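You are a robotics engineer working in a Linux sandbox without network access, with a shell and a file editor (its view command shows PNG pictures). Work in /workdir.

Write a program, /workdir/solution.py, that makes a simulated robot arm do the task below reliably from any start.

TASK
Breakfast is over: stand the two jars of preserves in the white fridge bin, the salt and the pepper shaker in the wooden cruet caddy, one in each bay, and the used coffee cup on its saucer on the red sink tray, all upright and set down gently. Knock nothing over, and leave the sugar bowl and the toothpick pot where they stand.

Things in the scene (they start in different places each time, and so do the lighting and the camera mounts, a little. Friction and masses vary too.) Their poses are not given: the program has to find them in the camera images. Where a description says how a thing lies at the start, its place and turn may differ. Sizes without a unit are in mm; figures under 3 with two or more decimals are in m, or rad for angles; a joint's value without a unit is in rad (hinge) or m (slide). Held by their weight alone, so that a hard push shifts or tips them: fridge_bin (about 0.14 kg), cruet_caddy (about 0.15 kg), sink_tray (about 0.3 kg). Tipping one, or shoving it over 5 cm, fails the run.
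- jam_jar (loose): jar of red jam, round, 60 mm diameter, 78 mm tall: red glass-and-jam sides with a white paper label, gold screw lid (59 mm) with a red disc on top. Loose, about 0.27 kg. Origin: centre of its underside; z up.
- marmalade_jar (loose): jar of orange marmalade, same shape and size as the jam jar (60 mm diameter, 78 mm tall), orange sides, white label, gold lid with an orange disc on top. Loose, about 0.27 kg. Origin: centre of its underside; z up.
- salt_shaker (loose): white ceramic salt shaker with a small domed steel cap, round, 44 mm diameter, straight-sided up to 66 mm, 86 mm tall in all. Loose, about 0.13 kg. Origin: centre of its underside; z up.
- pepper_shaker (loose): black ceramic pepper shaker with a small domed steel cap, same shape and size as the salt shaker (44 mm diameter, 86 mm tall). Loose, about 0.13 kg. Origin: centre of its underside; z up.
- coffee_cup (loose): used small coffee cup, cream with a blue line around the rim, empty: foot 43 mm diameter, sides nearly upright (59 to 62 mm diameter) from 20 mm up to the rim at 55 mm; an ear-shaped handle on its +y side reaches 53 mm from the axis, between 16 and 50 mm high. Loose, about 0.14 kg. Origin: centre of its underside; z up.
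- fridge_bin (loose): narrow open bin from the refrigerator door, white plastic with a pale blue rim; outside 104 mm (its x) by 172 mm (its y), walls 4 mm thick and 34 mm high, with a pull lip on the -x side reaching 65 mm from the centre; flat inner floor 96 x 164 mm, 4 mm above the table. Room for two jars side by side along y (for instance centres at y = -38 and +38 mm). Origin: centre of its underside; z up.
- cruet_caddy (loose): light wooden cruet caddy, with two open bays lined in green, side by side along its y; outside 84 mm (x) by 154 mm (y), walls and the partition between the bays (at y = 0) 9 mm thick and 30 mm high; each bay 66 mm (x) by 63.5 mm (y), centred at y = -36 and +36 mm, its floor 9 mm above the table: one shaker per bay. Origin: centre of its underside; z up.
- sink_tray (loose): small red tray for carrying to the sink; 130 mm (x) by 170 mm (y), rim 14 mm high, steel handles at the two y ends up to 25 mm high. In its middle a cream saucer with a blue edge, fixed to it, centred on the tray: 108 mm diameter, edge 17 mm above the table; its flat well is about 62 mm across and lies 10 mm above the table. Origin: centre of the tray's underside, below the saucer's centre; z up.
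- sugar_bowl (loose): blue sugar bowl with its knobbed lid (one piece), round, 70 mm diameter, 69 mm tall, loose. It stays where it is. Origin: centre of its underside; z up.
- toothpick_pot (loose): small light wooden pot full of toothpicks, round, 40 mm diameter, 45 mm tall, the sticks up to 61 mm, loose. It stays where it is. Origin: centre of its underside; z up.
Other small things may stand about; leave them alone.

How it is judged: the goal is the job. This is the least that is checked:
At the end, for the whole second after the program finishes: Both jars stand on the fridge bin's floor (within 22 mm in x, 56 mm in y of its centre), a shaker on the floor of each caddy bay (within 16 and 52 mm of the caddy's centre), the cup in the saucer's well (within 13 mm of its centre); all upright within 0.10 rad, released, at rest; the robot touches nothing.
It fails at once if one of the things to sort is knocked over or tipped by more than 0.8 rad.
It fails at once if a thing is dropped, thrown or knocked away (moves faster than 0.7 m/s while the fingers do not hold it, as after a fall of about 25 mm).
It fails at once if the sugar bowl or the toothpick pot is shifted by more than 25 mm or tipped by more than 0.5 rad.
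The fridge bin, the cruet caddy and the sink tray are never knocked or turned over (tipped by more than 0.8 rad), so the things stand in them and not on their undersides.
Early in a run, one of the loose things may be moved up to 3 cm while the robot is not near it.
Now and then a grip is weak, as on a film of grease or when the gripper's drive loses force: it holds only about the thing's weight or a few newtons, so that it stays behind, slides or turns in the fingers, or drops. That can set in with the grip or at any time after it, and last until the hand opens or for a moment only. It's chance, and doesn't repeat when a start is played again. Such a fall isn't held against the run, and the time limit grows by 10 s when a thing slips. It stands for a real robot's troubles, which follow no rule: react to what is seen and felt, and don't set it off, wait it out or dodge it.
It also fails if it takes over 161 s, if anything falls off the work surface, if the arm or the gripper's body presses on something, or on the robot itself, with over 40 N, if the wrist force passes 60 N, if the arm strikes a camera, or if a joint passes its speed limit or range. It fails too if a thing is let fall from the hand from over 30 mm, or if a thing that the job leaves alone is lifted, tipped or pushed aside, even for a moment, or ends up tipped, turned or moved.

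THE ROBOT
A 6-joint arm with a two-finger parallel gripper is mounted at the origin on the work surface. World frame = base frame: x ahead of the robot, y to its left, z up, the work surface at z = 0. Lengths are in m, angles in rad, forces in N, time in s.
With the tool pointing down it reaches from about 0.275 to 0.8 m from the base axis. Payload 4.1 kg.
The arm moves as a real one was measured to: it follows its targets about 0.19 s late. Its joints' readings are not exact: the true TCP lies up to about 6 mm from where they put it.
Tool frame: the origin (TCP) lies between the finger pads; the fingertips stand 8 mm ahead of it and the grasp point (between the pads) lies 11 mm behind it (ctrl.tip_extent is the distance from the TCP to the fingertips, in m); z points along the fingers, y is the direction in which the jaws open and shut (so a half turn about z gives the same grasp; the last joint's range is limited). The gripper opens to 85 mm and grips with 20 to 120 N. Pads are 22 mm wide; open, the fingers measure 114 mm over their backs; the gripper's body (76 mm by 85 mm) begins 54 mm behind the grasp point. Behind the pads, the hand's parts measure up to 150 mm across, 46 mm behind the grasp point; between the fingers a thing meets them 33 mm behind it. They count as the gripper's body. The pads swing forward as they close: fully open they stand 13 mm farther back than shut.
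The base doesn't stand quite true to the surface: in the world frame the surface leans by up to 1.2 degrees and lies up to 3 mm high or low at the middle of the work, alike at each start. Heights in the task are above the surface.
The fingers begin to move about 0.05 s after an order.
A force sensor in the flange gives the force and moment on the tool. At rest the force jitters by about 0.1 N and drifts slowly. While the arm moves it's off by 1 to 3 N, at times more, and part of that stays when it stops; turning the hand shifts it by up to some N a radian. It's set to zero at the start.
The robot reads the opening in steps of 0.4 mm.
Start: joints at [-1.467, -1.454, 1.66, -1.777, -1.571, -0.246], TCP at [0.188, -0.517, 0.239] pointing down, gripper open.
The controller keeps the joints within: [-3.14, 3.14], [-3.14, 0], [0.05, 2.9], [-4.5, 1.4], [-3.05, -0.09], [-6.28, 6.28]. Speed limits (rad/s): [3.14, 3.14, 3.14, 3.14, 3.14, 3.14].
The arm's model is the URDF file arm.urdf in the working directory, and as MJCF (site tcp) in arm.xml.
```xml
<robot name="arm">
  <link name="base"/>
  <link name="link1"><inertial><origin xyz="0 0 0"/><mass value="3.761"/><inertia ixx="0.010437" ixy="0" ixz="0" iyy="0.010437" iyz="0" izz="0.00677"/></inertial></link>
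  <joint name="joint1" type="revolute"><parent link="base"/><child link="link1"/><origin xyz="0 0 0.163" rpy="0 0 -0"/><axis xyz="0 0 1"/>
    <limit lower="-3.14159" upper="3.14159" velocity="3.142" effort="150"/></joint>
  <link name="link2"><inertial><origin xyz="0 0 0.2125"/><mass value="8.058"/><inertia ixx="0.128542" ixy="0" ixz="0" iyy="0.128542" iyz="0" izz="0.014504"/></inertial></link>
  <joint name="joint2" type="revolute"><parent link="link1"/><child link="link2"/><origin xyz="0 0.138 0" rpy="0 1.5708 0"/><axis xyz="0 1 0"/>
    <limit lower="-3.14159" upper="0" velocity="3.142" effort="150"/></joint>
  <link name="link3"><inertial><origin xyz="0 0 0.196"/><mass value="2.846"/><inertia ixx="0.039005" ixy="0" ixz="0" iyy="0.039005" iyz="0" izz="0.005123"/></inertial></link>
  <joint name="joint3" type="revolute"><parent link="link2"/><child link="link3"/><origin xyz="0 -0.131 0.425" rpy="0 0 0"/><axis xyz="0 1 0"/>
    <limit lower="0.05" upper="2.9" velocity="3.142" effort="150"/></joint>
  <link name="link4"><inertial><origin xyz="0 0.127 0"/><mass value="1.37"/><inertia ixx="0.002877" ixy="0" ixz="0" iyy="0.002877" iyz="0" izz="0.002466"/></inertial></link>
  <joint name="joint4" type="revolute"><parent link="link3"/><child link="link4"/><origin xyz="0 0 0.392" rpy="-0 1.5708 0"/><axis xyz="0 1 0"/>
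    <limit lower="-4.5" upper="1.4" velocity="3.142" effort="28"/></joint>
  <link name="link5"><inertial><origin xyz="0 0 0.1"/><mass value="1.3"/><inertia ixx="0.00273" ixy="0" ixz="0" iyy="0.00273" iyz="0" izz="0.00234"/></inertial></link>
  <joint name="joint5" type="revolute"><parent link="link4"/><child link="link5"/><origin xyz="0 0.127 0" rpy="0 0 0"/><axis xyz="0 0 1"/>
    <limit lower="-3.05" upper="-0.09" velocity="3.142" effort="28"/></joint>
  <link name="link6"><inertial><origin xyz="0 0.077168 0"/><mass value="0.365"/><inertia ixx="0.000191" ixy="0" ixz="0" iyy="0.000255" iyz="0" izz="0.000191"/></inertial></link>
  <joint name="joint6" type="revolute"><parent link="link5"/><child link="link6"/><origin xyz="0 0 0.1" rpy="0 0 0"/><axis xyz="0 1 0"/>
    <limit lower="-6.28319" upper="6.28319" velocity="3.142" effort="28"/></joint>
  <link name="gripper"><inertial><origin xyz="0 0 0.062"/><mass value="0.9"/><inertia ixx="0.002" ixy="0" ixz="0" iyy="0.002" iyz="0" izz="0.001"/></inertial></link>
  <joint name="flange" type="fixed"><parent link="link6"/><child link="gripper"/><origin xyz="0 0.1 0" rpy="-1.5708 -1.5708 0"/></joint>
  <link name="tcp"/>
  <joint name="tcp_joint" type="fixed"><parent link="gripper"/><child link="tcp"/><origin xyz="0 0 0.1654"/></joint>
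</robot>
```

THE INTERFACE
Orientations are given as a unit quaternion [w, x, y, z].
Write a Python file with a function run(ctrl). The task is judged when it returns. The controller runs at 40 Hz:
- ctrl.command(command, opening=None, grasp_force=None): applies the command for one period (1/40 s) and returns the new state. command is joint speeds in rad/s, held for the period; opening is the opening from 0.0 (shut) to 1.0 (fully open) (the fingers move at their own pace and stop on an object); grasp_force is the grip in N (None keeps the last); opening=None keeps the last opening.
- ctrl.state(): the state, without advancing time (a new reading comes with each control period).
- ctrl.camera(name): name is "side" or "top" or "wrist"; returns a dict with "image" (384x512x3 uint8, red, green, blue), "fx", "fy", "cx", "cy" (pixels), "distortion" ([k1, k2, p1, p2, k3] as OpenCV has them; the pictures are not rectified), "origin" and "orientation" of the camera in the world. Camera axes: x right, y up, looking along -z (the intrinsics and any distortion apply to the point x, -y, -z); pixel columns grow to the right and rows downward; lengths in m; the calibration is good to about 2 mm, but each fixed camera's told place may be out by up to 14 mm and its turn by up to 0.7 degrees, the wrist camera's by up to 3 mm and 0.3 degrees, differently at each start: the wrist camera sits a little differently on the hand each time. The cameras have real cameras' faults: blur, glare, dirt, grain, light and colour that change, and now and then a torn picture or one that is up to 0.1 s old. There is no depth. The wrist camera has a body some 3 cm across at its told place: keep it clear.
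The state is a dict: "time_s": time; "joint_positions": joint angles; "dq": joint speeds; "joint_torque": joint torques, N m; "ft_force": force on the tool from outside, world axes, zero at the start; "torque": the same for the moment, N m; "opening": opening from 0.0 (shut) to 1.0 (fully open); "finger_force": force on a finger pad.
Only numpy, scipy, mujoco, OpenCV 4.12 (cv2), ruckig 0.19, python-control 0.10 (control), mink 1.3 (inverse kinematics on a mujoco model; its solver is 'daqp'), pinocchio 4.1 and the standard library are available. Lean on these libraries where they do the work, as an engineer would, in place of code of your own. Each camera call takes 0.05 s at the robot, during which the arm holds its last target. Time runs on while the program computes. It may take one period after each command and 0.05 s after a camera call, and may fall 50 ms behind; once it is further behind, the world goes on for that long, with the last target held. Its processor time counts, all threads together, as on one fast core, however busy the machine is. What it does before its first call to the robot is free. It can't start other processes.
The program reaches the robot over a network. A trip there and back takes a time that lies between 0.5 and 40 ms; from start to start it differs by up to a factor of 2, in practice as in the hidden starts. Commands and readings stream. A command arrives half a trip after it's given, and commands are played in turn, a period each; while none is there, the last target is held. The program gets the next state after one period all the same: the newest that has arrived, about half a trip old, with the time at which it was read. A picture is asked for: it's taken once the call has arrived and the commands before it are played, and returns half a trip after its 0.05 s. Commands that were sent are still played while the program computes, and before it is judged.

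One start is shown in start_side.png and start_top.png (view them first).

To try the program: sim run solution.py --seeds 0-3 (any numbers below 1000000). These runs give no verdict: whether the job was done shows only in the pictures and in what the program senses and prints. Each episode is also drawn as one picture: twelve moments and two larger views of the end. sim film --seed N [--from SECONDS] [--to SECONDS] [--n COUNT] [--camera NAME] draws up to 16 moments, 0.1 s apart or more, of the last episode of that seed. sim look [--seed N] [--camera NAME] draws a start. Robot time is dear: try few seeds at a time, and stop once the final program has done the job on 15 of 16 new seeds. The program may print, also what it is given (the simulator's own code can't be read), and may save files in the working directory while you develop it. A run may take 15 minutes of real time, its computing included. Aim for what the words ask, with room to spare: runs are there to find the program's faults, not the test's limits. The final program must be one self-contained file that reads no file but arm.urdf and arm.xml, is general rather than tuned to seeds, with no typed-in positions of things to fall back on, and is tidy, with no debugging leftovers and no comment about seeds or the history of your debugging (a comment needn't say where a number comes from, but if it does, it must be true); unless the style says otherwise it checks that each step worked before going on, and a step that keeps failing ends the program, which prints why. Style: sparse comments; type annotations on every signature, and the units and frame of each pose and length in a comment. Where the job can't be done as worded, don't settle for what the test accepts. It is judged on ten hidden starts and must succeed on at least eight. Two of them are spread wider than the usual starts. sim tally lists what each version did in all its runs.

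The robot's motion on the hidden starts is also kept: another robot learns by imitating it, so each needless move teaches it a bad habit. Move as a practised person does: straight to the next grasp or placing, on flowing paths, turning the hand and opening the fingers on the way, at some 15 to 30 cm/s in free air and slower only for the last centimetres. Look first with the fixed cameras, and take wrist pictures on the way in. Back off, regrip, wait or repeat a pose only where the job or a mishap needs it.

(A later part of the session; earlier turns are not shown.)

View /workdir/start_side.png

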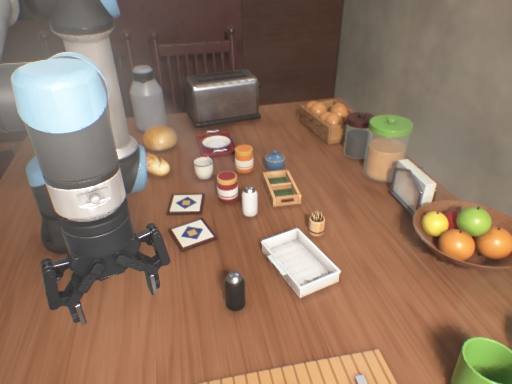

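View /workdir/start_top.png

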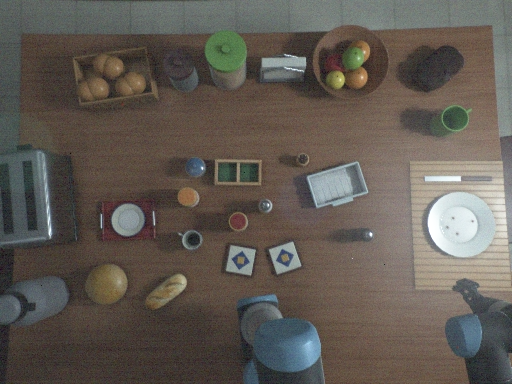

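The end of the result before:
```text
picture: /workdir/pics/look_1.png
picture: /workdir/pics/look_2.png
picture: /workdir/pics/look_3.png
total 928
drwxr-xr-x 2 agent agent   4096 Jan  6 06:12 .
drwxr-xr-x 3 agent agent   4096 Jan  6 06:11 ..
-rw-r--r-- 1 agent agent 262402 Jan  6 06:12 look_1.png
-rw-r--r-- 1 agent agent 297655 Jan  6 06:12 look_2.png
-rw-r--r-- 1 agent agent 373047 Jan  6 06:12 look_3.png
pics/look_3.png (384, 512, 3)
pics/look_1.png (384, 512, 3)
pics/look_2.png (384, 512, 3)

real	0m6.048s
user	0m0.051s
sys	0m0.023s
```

```bash
cd /workdir; mkdir -p dev data; cat > dev/cap0.py <<'E'
import pickle, time, numpy as np, os
def run(ctrl):
    out=[]
    print(ctrl.tip_extent, [a for a in dir(ctrl) if not a.startswith('_')])
    print(ctrl.state())
    for n in ['top','side','wrist','top','side','top','side']:
        c=ctrl.camera(n); out.append((n,c,ctrl.state()))
        print(n,{k:v for k,v in c.items() if k!='image'}, ctrl.state()['time_s'])
    pickle.dump(out,open(f'/workdir/data/s_{int(time.time()*1000)}.pkl','wb'))
E
time sim run dev/cap0.py --seeds 0-1; ls data pics
```

View /workdir/pics/look_2.png

```text
seed 0: ran (1.66 s)
  peaks (forces smoothed over 0.04 s; joint_speed as a share of its limit): {'wrist_N': 0.01, 'joint_speed': 0.0}
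  printed:
    0.008 ['PlanningError', 'camera', 'command', 'state', 'tip_extent']
    {'time_s': 0.0, 'joint_positions': array([-1.467108, -1.4535  ,  1.660008, -1.777296, -1.5708  , -0.24612 ]), 'dq': array([ 0.00112599, -0.00073282, -0.0022025 , -0.00098033, -0.00254388,
            0.00024625]), 'joint_torque': array([-4.41598711e-01, -2.77535648e+01, -2.26956089e+01, -2.52092849e+00,
           -1.47271592e-02,  1.45473384e-03]), 'ft_force': array([0., 0., 0.]), 'torque': array([-8.15529411e-05, -1.14747594e-03,  6.94120127e-04]), 'finger_force': 0.0, 'opening': 0.9994379391100702}
    top {'fx': 400.16, 'fy': 400.16, 'cx': 253.18, 'cy': 190.7, 'distortion': array([0.069, 0.   , 0.   , 0.   , 0.   ]), 'origin': array([0.35684791, 0.00703604, 1.33382868]), 'orientation': array([-0.70099247, -0.0460222 ,  0.03910855,  0.71060681])} 0.05
    side {'fx': 400.16, 'fy': 400.16, 'cx': 253.18, 'cy': 190.7, 'distortion': array([0.069, 0.   , 0.   , 0.   , 0.   ]), 'origin': array([ 0.29152413, -0.93370347,  0.61808526]), 'orientation': array([ 0.86456914,  0.49036597, -0.05753834, -0.09354545])} 0.1
    wrist {'fx': 312.608, 'fy': 312.192, 'cx': 253.916, 'cy': 192.244, 'distortion': array([-0.05217,  0.05894,  0.00016,  0.00083, -0.01939]), 'origin': array([ 0.22516815, -0.58046391,  0.37415975]), 'orientation': array([-0.17234264,  0.02485722, -0.14202256,  0.9744279 ])} 0.15
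    top {'fx': 400.16, 'fy': 400.16, 'cx': 253.18, 'cy': 190.7, 'distortion': array([0.069, 0.   , 0.   , 0.   , 0.   ]), 'origin': array([0.35684791, 0.00703604, 1.33382868]), 'orientation': array([-0.70099247, -0.0460222 ,  0.03910855,  0.71060681])} 0.2
    side {'fx': 400.16, 'fy': 400.16, 'cx': 253.18, 'cy': 190.7, 'distortion': array([0.069, 0.   , 0.   , 0.   , 0.   ]), 'origin': array([ 0.29152413, -0.93370347,  0.61808526]), 'orientation': array([ 0.86456914,  0.49036597, -0.05753834, -0.09354545])} 0.2583
    top {'fx': 400.16, 'fy': 400.16, 'cx': 253.18, 'cy': 190.7, 'distortion': array([0.069, 0.   , 0.   , 0.   , 0.   ]), 'origin': array([0.35684791, 0.00703604, 1.33382868]), 'orientation': array([-0.70099247, -0.0460222 ,  0.03910855,  0.71060681])} 0.3083
    side {'fx': 400.16, 'fy': 400.16, 'cx': 253.18, 'cy': 190.7, 'distortion': array([0.069, 0.   , 0.   , 0.   , 0.   ]), 'origin': array([ 0.29152413, -0.93370347,  0.61808526]), 'orientation': array([ 0.86456914,  0.49036597, -0.05753834, -0.09354545])} 0.3583
seed 1: ran (1.66 s)
  peaks (forces smoothed over 0.04 s; joint_speed as a share of its limit): {'wrist_N': 0.01, 'joint_speed': 0.0}
  printed:
    0.008 ['PlanningError', 'camera', 'command', 'state', 'tip_extent']
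    {'time_s': 0.0, 'joint_positions': array([-1.467096, -1.4535  ,  1.659996, -1.777308, -1.5708  , -0.246096]), 'dq': array([-0.00049497,  0.00040984, -0.00185678, -0.00010232,  0.00196674,
            0.00229152]), 'joint_torque': array([-4.40817216e-01, -2.77582905e+01, -2.26938253e+01, -2.52039330e+00,
           -1.07448334e-02,  3.36918340e-03]), 'ft_force': array([0., 0., 0.]), 'torque': array([0.0132999 , 0.00886609, 0.00501155]), 'finger_force': 0.0, 'opening': 0.9994379391100702}
    top {'fx': 400.16, 'fy': 400.16, 'cx': 253.18, 'cy': 190.7, 'distortion': array([0.069, 0.   , 0.   , 0.   , 0.   ]), 'origin': array([0.32931919, 0.02046241, 1.34844846]), 'orientation': array([-0.69816131, -0.05239529,  0.03883968,  0.71296354])} 0.05
    side {'fx': 400.16, 'fy': 400.16, 'cx': 253.18, 'cy': 190.7, 'distortion': array([0.069, 0.   , 0.   , 0.   , 0.   ]), 'origin': array([ 0.2911786 , -0.92038118,  0.63361444]), 'orientation': array([ 0.86685401,  0.48372017, -0.04973604, -0.11002386])} 0.1
    wrist {'fx': 312.608, 'fy': 312.192, 'cx': 253.916, 'cy': 192.244, 'distortion': array([-0.05217,  0.05894,  0.00016,  0.00083, -0.01939]), 'origin': array([ 0.22516753, -0.58046411,  0.37416059]), 'orientation': array([-0.17234275,  0.02485727, -0.14202248,  0.97442789])} 0.1583
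    top {'fx': 400.16, 'fy': 400.16, 'cx': 253.18, 'cy': 190.7, 'distortion': array([0.069, 0.   , 0.   , 0.   , 0.   ]), 'origin': array([0.32931919, 0.02046241, 1.34844846]), 'orientation': array([-0.69816131, -0.05239529,  0.03883968,  0.71296354])} 0.2083
    side {'fx': 400.16, 'fy': 400.16, 'cx': 253.18, 'cy': 190.7, 'distortion': array([0.069, 0.   , 0.   , 0.   , 0.   ]), 'origin': array([ 0.2911786 , -0.92038118,  0.63361444]), 'orientation': array([ 0.86685401,  0.48372017, -0.04973604, -0.11002386])} 0.2583
    top {'fx': 400.16, 'fy': 400.16, 'cx': 253.18, 'cy': 190.7, 'distortion': array([0.069, 0.   , 0.   , 0.   , 0.   ]), 'origin': array([0.32931919, 0.02046241, 1.34844846]), 'orientation': array([-0.69816131, -0.05239529,  0.03883968,  0.71296354])} 0.3083
    side {'fx': 400.16, 'fy': 400.16, 'cx': 253.18, 'cy': 190.7, 'distortion': array([0.069, 0.   , 0.   , 0.   , 0.   ]), 'origin': array([ 0.2911786 , -0.92038118,  0.63361444]), 'orientation': array([ 0.86685401,  0.48372017, -0.04973604, -0.11002386])} 0.3583
2 run
data:
s_1799215952000.pkl
s_1799215953306.pkl

pics:
look_1.png
look_2.png
look_3.png

real	0m9.776s
user	0m0.062s
sys	0m0.008s
```

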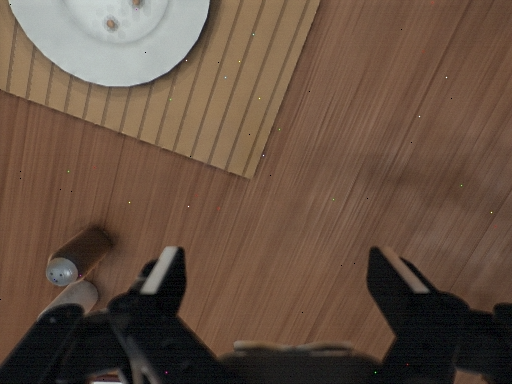

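```bash
cd /workdir; sed -i '/print/d' dev/cap0.py; time sim run dev/cap0.py --seeds 2-19 | tail -3; i=0; for f in $(ls data/s_*.pkl); do mv $f data/start$i.pkl; i=$((i+1)); done; ls data
cat > dev/mont.py <<'E'
import pickle,cv2,numpy as np
D=[pickle.load(open(f'data/start{i}.pkl','rb')) for i in range(20)]
for k in range(2):
  for cam,idx,sl in(('top',0,np.s_[90:330,60:460]),('side',1,np.s_[100:384,60:460])):
    ims=[d[idx][1]['image'][sl][...,::-1] for d in D[k*10:k*10+10]]; ims+= [ims[0]*0]*2
    cv2.imwrite(f'/tmp/m_{cam}{k}.png',cv2.resize(np.vstack([np.hstack(ims[r*3:r*3+3]) for r in range(4)]),None,fx=1.5,fy=1.5,interpolation=cv2.INTER_CUBIC))
for d in D: print(d[0][1]['origin'].round(3),d[1][1]['origin'].round(3), d[2][1]['origin'].round(4))
E
python dev/mont.py
```

View /tmp/m_top0.png

View /tmp/m_top1.png

View /tmp/m_side0.png

```text
seed 19: ran (1.66 s)
  peaks (forces smoothed over 0.04 s; joint_speed as a share of its limit): {'wrist_N': 0.01, 'joint_speed': 0.0}
18 run
start0.pkl
start1.pkl
start10.pkl
start11.pkl
start12.pkl
start13.pkl
start14.pkl
start15.pkl
start16.pkl
start17.pkl
start18.pkl
start19.pkl
start2.pkl
start3.pkl
start4.pkl
start5.pkl
start6.pkl
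start7.pkl
start8.pkl
start9.pkl
[0.329 0.02  1.348] [ 0.291 -0.92   0.634] [ 0.2252 -0.5805  0.3742]
[0.357 0.007 1.334] [ 0.292 -0.934  0.618] [ 0.2252 -0.5805  0.3742]
[0.348 0.033 1.363] [ 0.289 -0.912  0.657] [ 0.2252 -0.5805  0.3742]
[0.36  0.017 1.362] [ 0.271 -0.902  0.623] [ 0.2252 -0.5805  0.3742]
[0.332 0.006 1.348] [ 0.306 -0.95   0.648] [ 0.2252 -0.5805  0.3742]
[0.344 0.03  1.339] [ 0.27  -0.925  0.643] [ 0.2252 -0.5805  0.3742]
[0.324 0.007 1.334] [ 0.271 -0.934  0.643] [ 0.2252 -0.5805  0.3742]
[0.367 0.006 1.347] [ 0.288 -0.926  0.638] [ 0.2252 -0.5805  0.3742]
[0.365 0.022 1.351] [ 0.304 -0.937  0.662] [ 0.2252 -0.5805  0.3742]
[0.349 0.022 1.357] [ 0.303 -0.915  0.638] [ 0.2252 -0.5805  0.3742]
[0.371 0.003 1.361] [ 0.308 -0.908  0.663] [ 0.2252 -0.5805  0.3742]
[0.349 0.026 1.343] [ 0.271 -0.911  0.657] [ 0.2252 -0.5805  0.3742]
[0.368 0.018 1.362] [ 0.278 -0.928  0.656] [ 0.2252 -0.5805  0.3742]
[0.336 0.009 1.362] [ 0.301 -0.937  0.669] [ 0.2252 -0.5805  0.3742]
[0.345 0.021 1.36 ] [ 0.285 -0.918  0.65 ] [ 0.2252 -0.5805  0.3742]
[0.363 0.024 1.35 ] [ 0.281 -0.937  0.637] [ 0.2252 -0.5805  0.3742]
[ 0.338 -0.005  1.355] [ 0.309 -0.948  0.63 ] [ 0.2252 -0.5805  0.3742]
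[0.367 0.033 1.341] [ 0.282 -0.941  0.627] [ 0.2252 -0.5805  0.3742]
[0.371 0.015 1.347] [ 0.292 -0.932  0.646] [ 0.2252 -0.5805  0.3742]
[ 0.356 -0.     1.348] [ 0.277 -0.92   0.656] [ 0.2252 -0.5805  0.3742]

real	1m4.236s
user	0m0.059s
sys	0m0.024s
```

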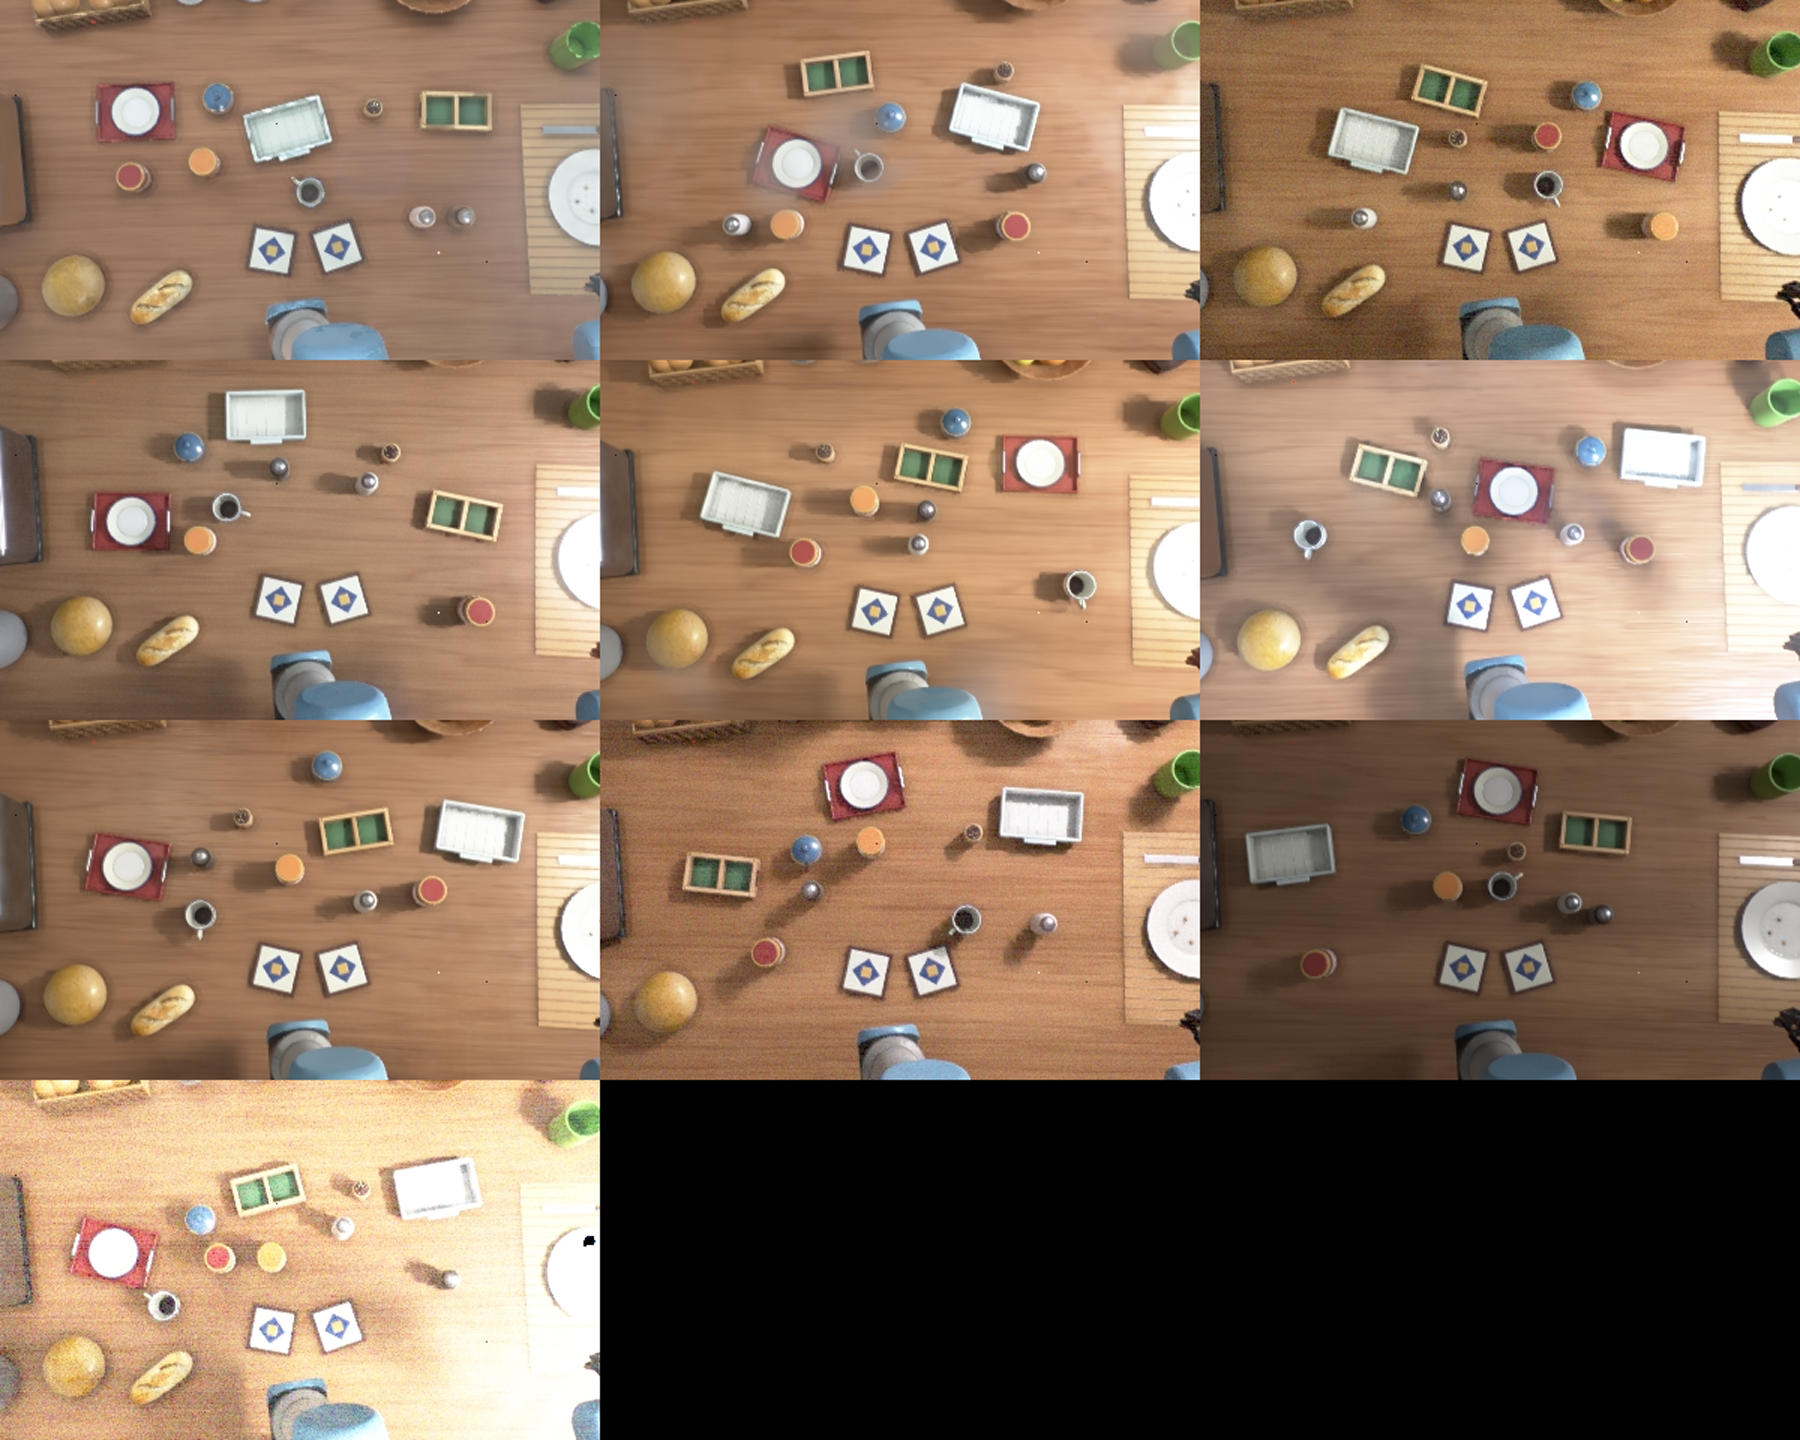

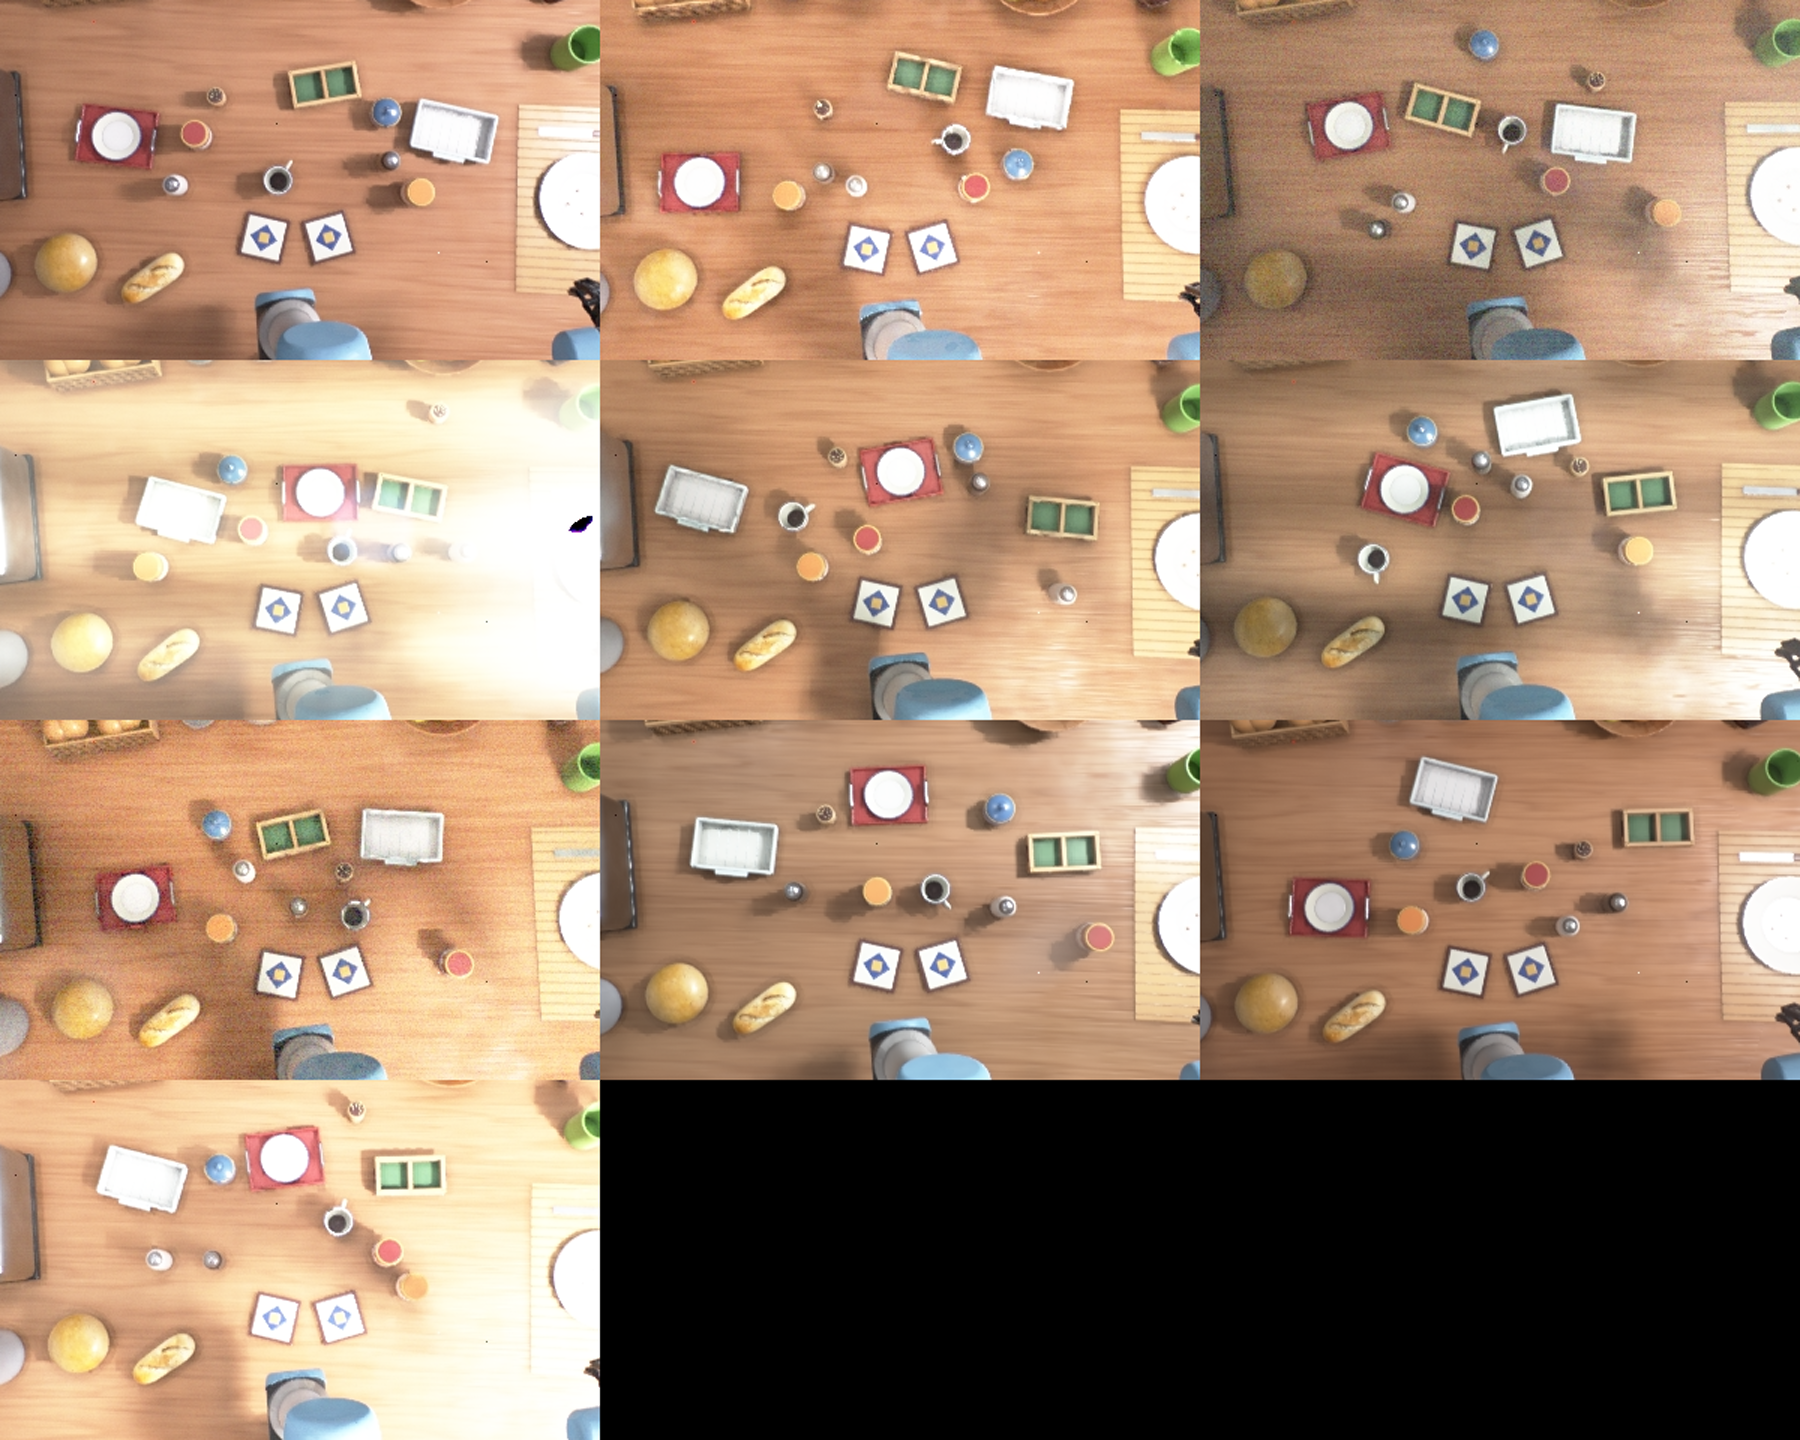

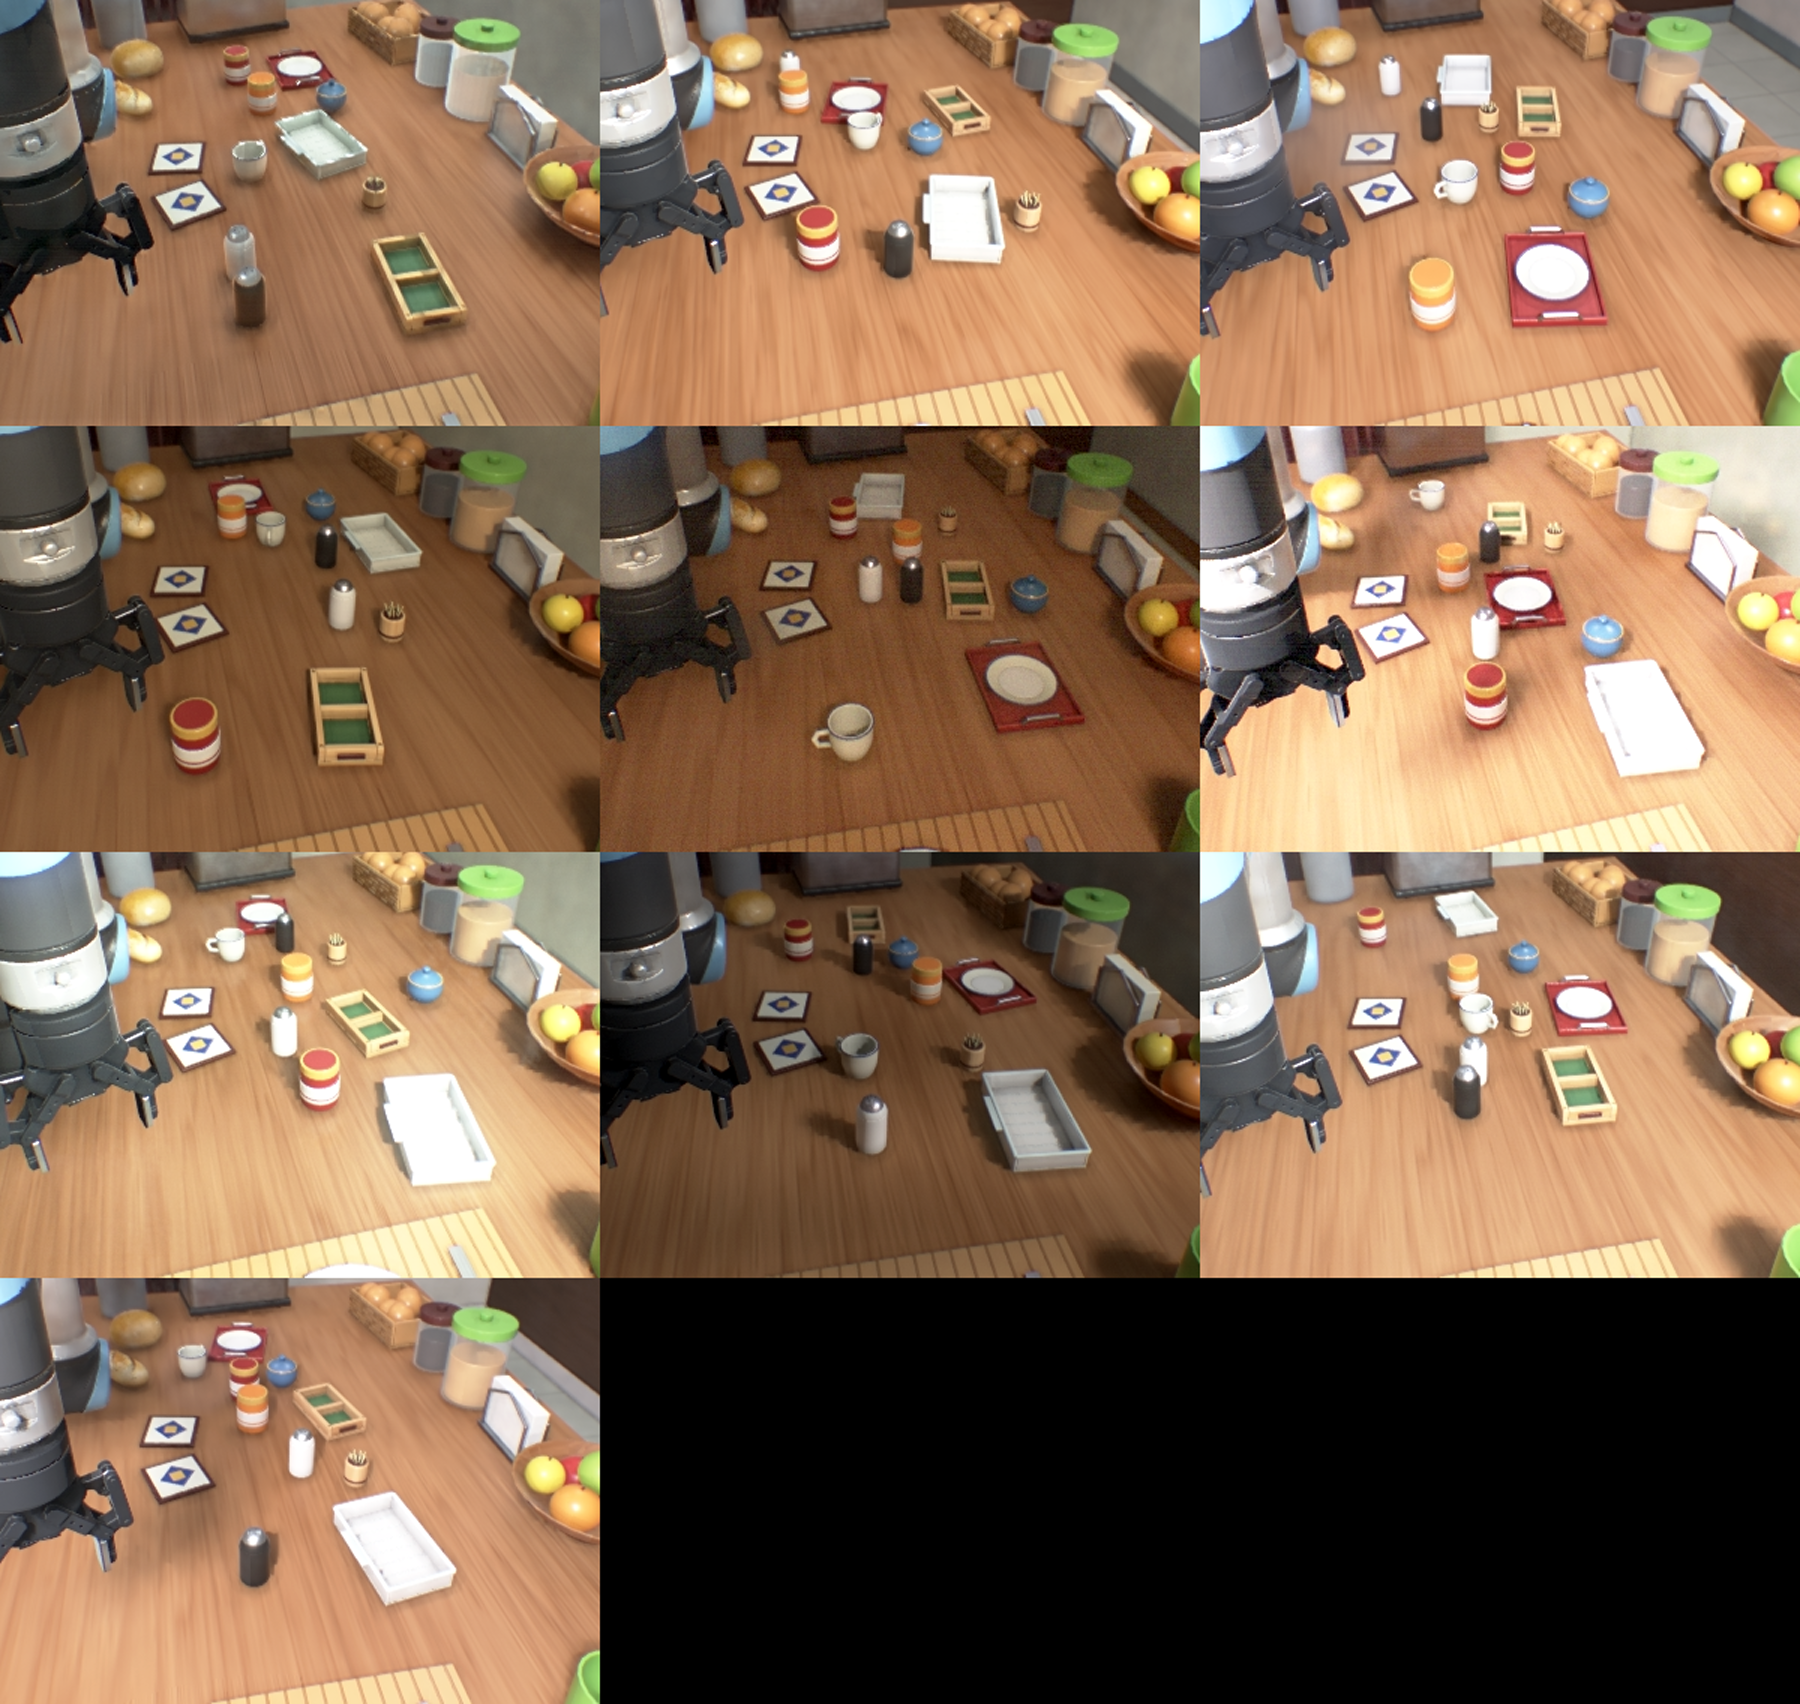

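```bash
cd /workdir; cat > dev/geo.py <<'E'
import pickle,cv2,numpy as np,mujoco
from scipy.spatial.transform import Rotation as Rot
def camR(c): return Rot.from_quat(c['orientation'],scalar_first=True).as_matrix()@np.diag([1,-1,-1.])
def K(c): return np.array([[c['fx'],0,c['cx']],[0,c['fy'],c['cy']],[0,0,1]])
def back(c,uv,z):
    p=cv2.undistortPoints(np.array([[uv]],float),K(c),c['distortion'])[0,0]; d=camR(c)@[*p,1]; return c['origin']+d*(z-c['origin'][2])/d[2]
m=mujoco.MjModel.from_xml_path('/workdir/arm.xml'); d=mujoco.MjData(m)
def fk(q):
    d.qpos[:]=q; mujoco.mj_kinematics(m,d); return d.site_xpos[0].copy(), d.site_xmat[0].reshape(3,3).copy()
E
python -c "
import sys; sys.path.insert(0,'dev')
from geo import *
D=pickle.load(open('data/start1.pkl','rb'))
c=D[0][1]
for n,(u,v),z in [('caddy',(837,73),.03),('sugar',(890,118),.05),('bin',(994,117),.034),('pot',(1003,72),.05),('tray',(797,163),.015),('cup',(868,167),.055),('pepper',(1037,173),.08),('salt',(735,225),.08),('marm',(787,225),.078),('jam',(1016,227),.078),('coast',(867,248),0),('bun',(664,282),.04),('bag',(753,293),.02)]:
    print(n,back(c,((u-600)/1.5+60,v/1.5+90),z).round(3))
w=D[2][1]; p,R=fk(D[2][2]['joint_positions']); print(p,R.round(3)); print(R.T@(w['origin']-p)); print((R.T@camR(w)).round(4))
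for uv in [(60,90),(460,90),(60,330),(460,330)]: print(back(c,uv,0))
ims=[]
for i in (0,13,9):
    D=pickle.load(open(f'data/start{i}.pkl','rb')); ims.append(np.hstack([D[k][1]['image'] for k in (0,5,1,2)]))
cv2.imwrite('/tmp/a.png',np.vstack(ims)[...,::-1])
"
```

View /tmp/a.png

```text
caddy [0.691 0.134 0.03 ]
sugar [0.585 0.017 0.05 ]
bin [ 0.586 -0.21   0.034]
pot [ 0.682 -0.23   0.05 ]
tray [0.493 0.224 0.015]
cup [0.478 0.066 0.055]
pepper [ 0.458 -0.287  0.08 ]
salt [0.359 0.34  0.08 ]
marm [0.358 0.234 0.078]
jam [ 0.347 -0.24   0.078]
coast [0.305 0.072 0.   ]
bun [0.244 0.496 0.04 ]
bag [0.215 0.315 0.02 ]
[ 0.18848442 -0.5166714   0.23929953] [[ 0.343 -0.939 -0.   ]
 [-0.939 -0.343  0.   ]
 [-0.     0.    -1.   ]]
[ 0.07249863 -0.01259786 -0.13486179]
[[ 2.000e-04 -9.584e-01 -2.853e-01]
 [ 1.000e+00  4.000e-04 -4.000e-04]
 [ 5.000e-04 -2.853e-01  9.584e-01]]
[0.87387469 0.67366715 0.        ]
[ 0.85008576 -0.68196245  0.        ]
[0.08282205 0.6365415  0.        ]
[ 0.0701604  -0.62236018  0.        ]
```

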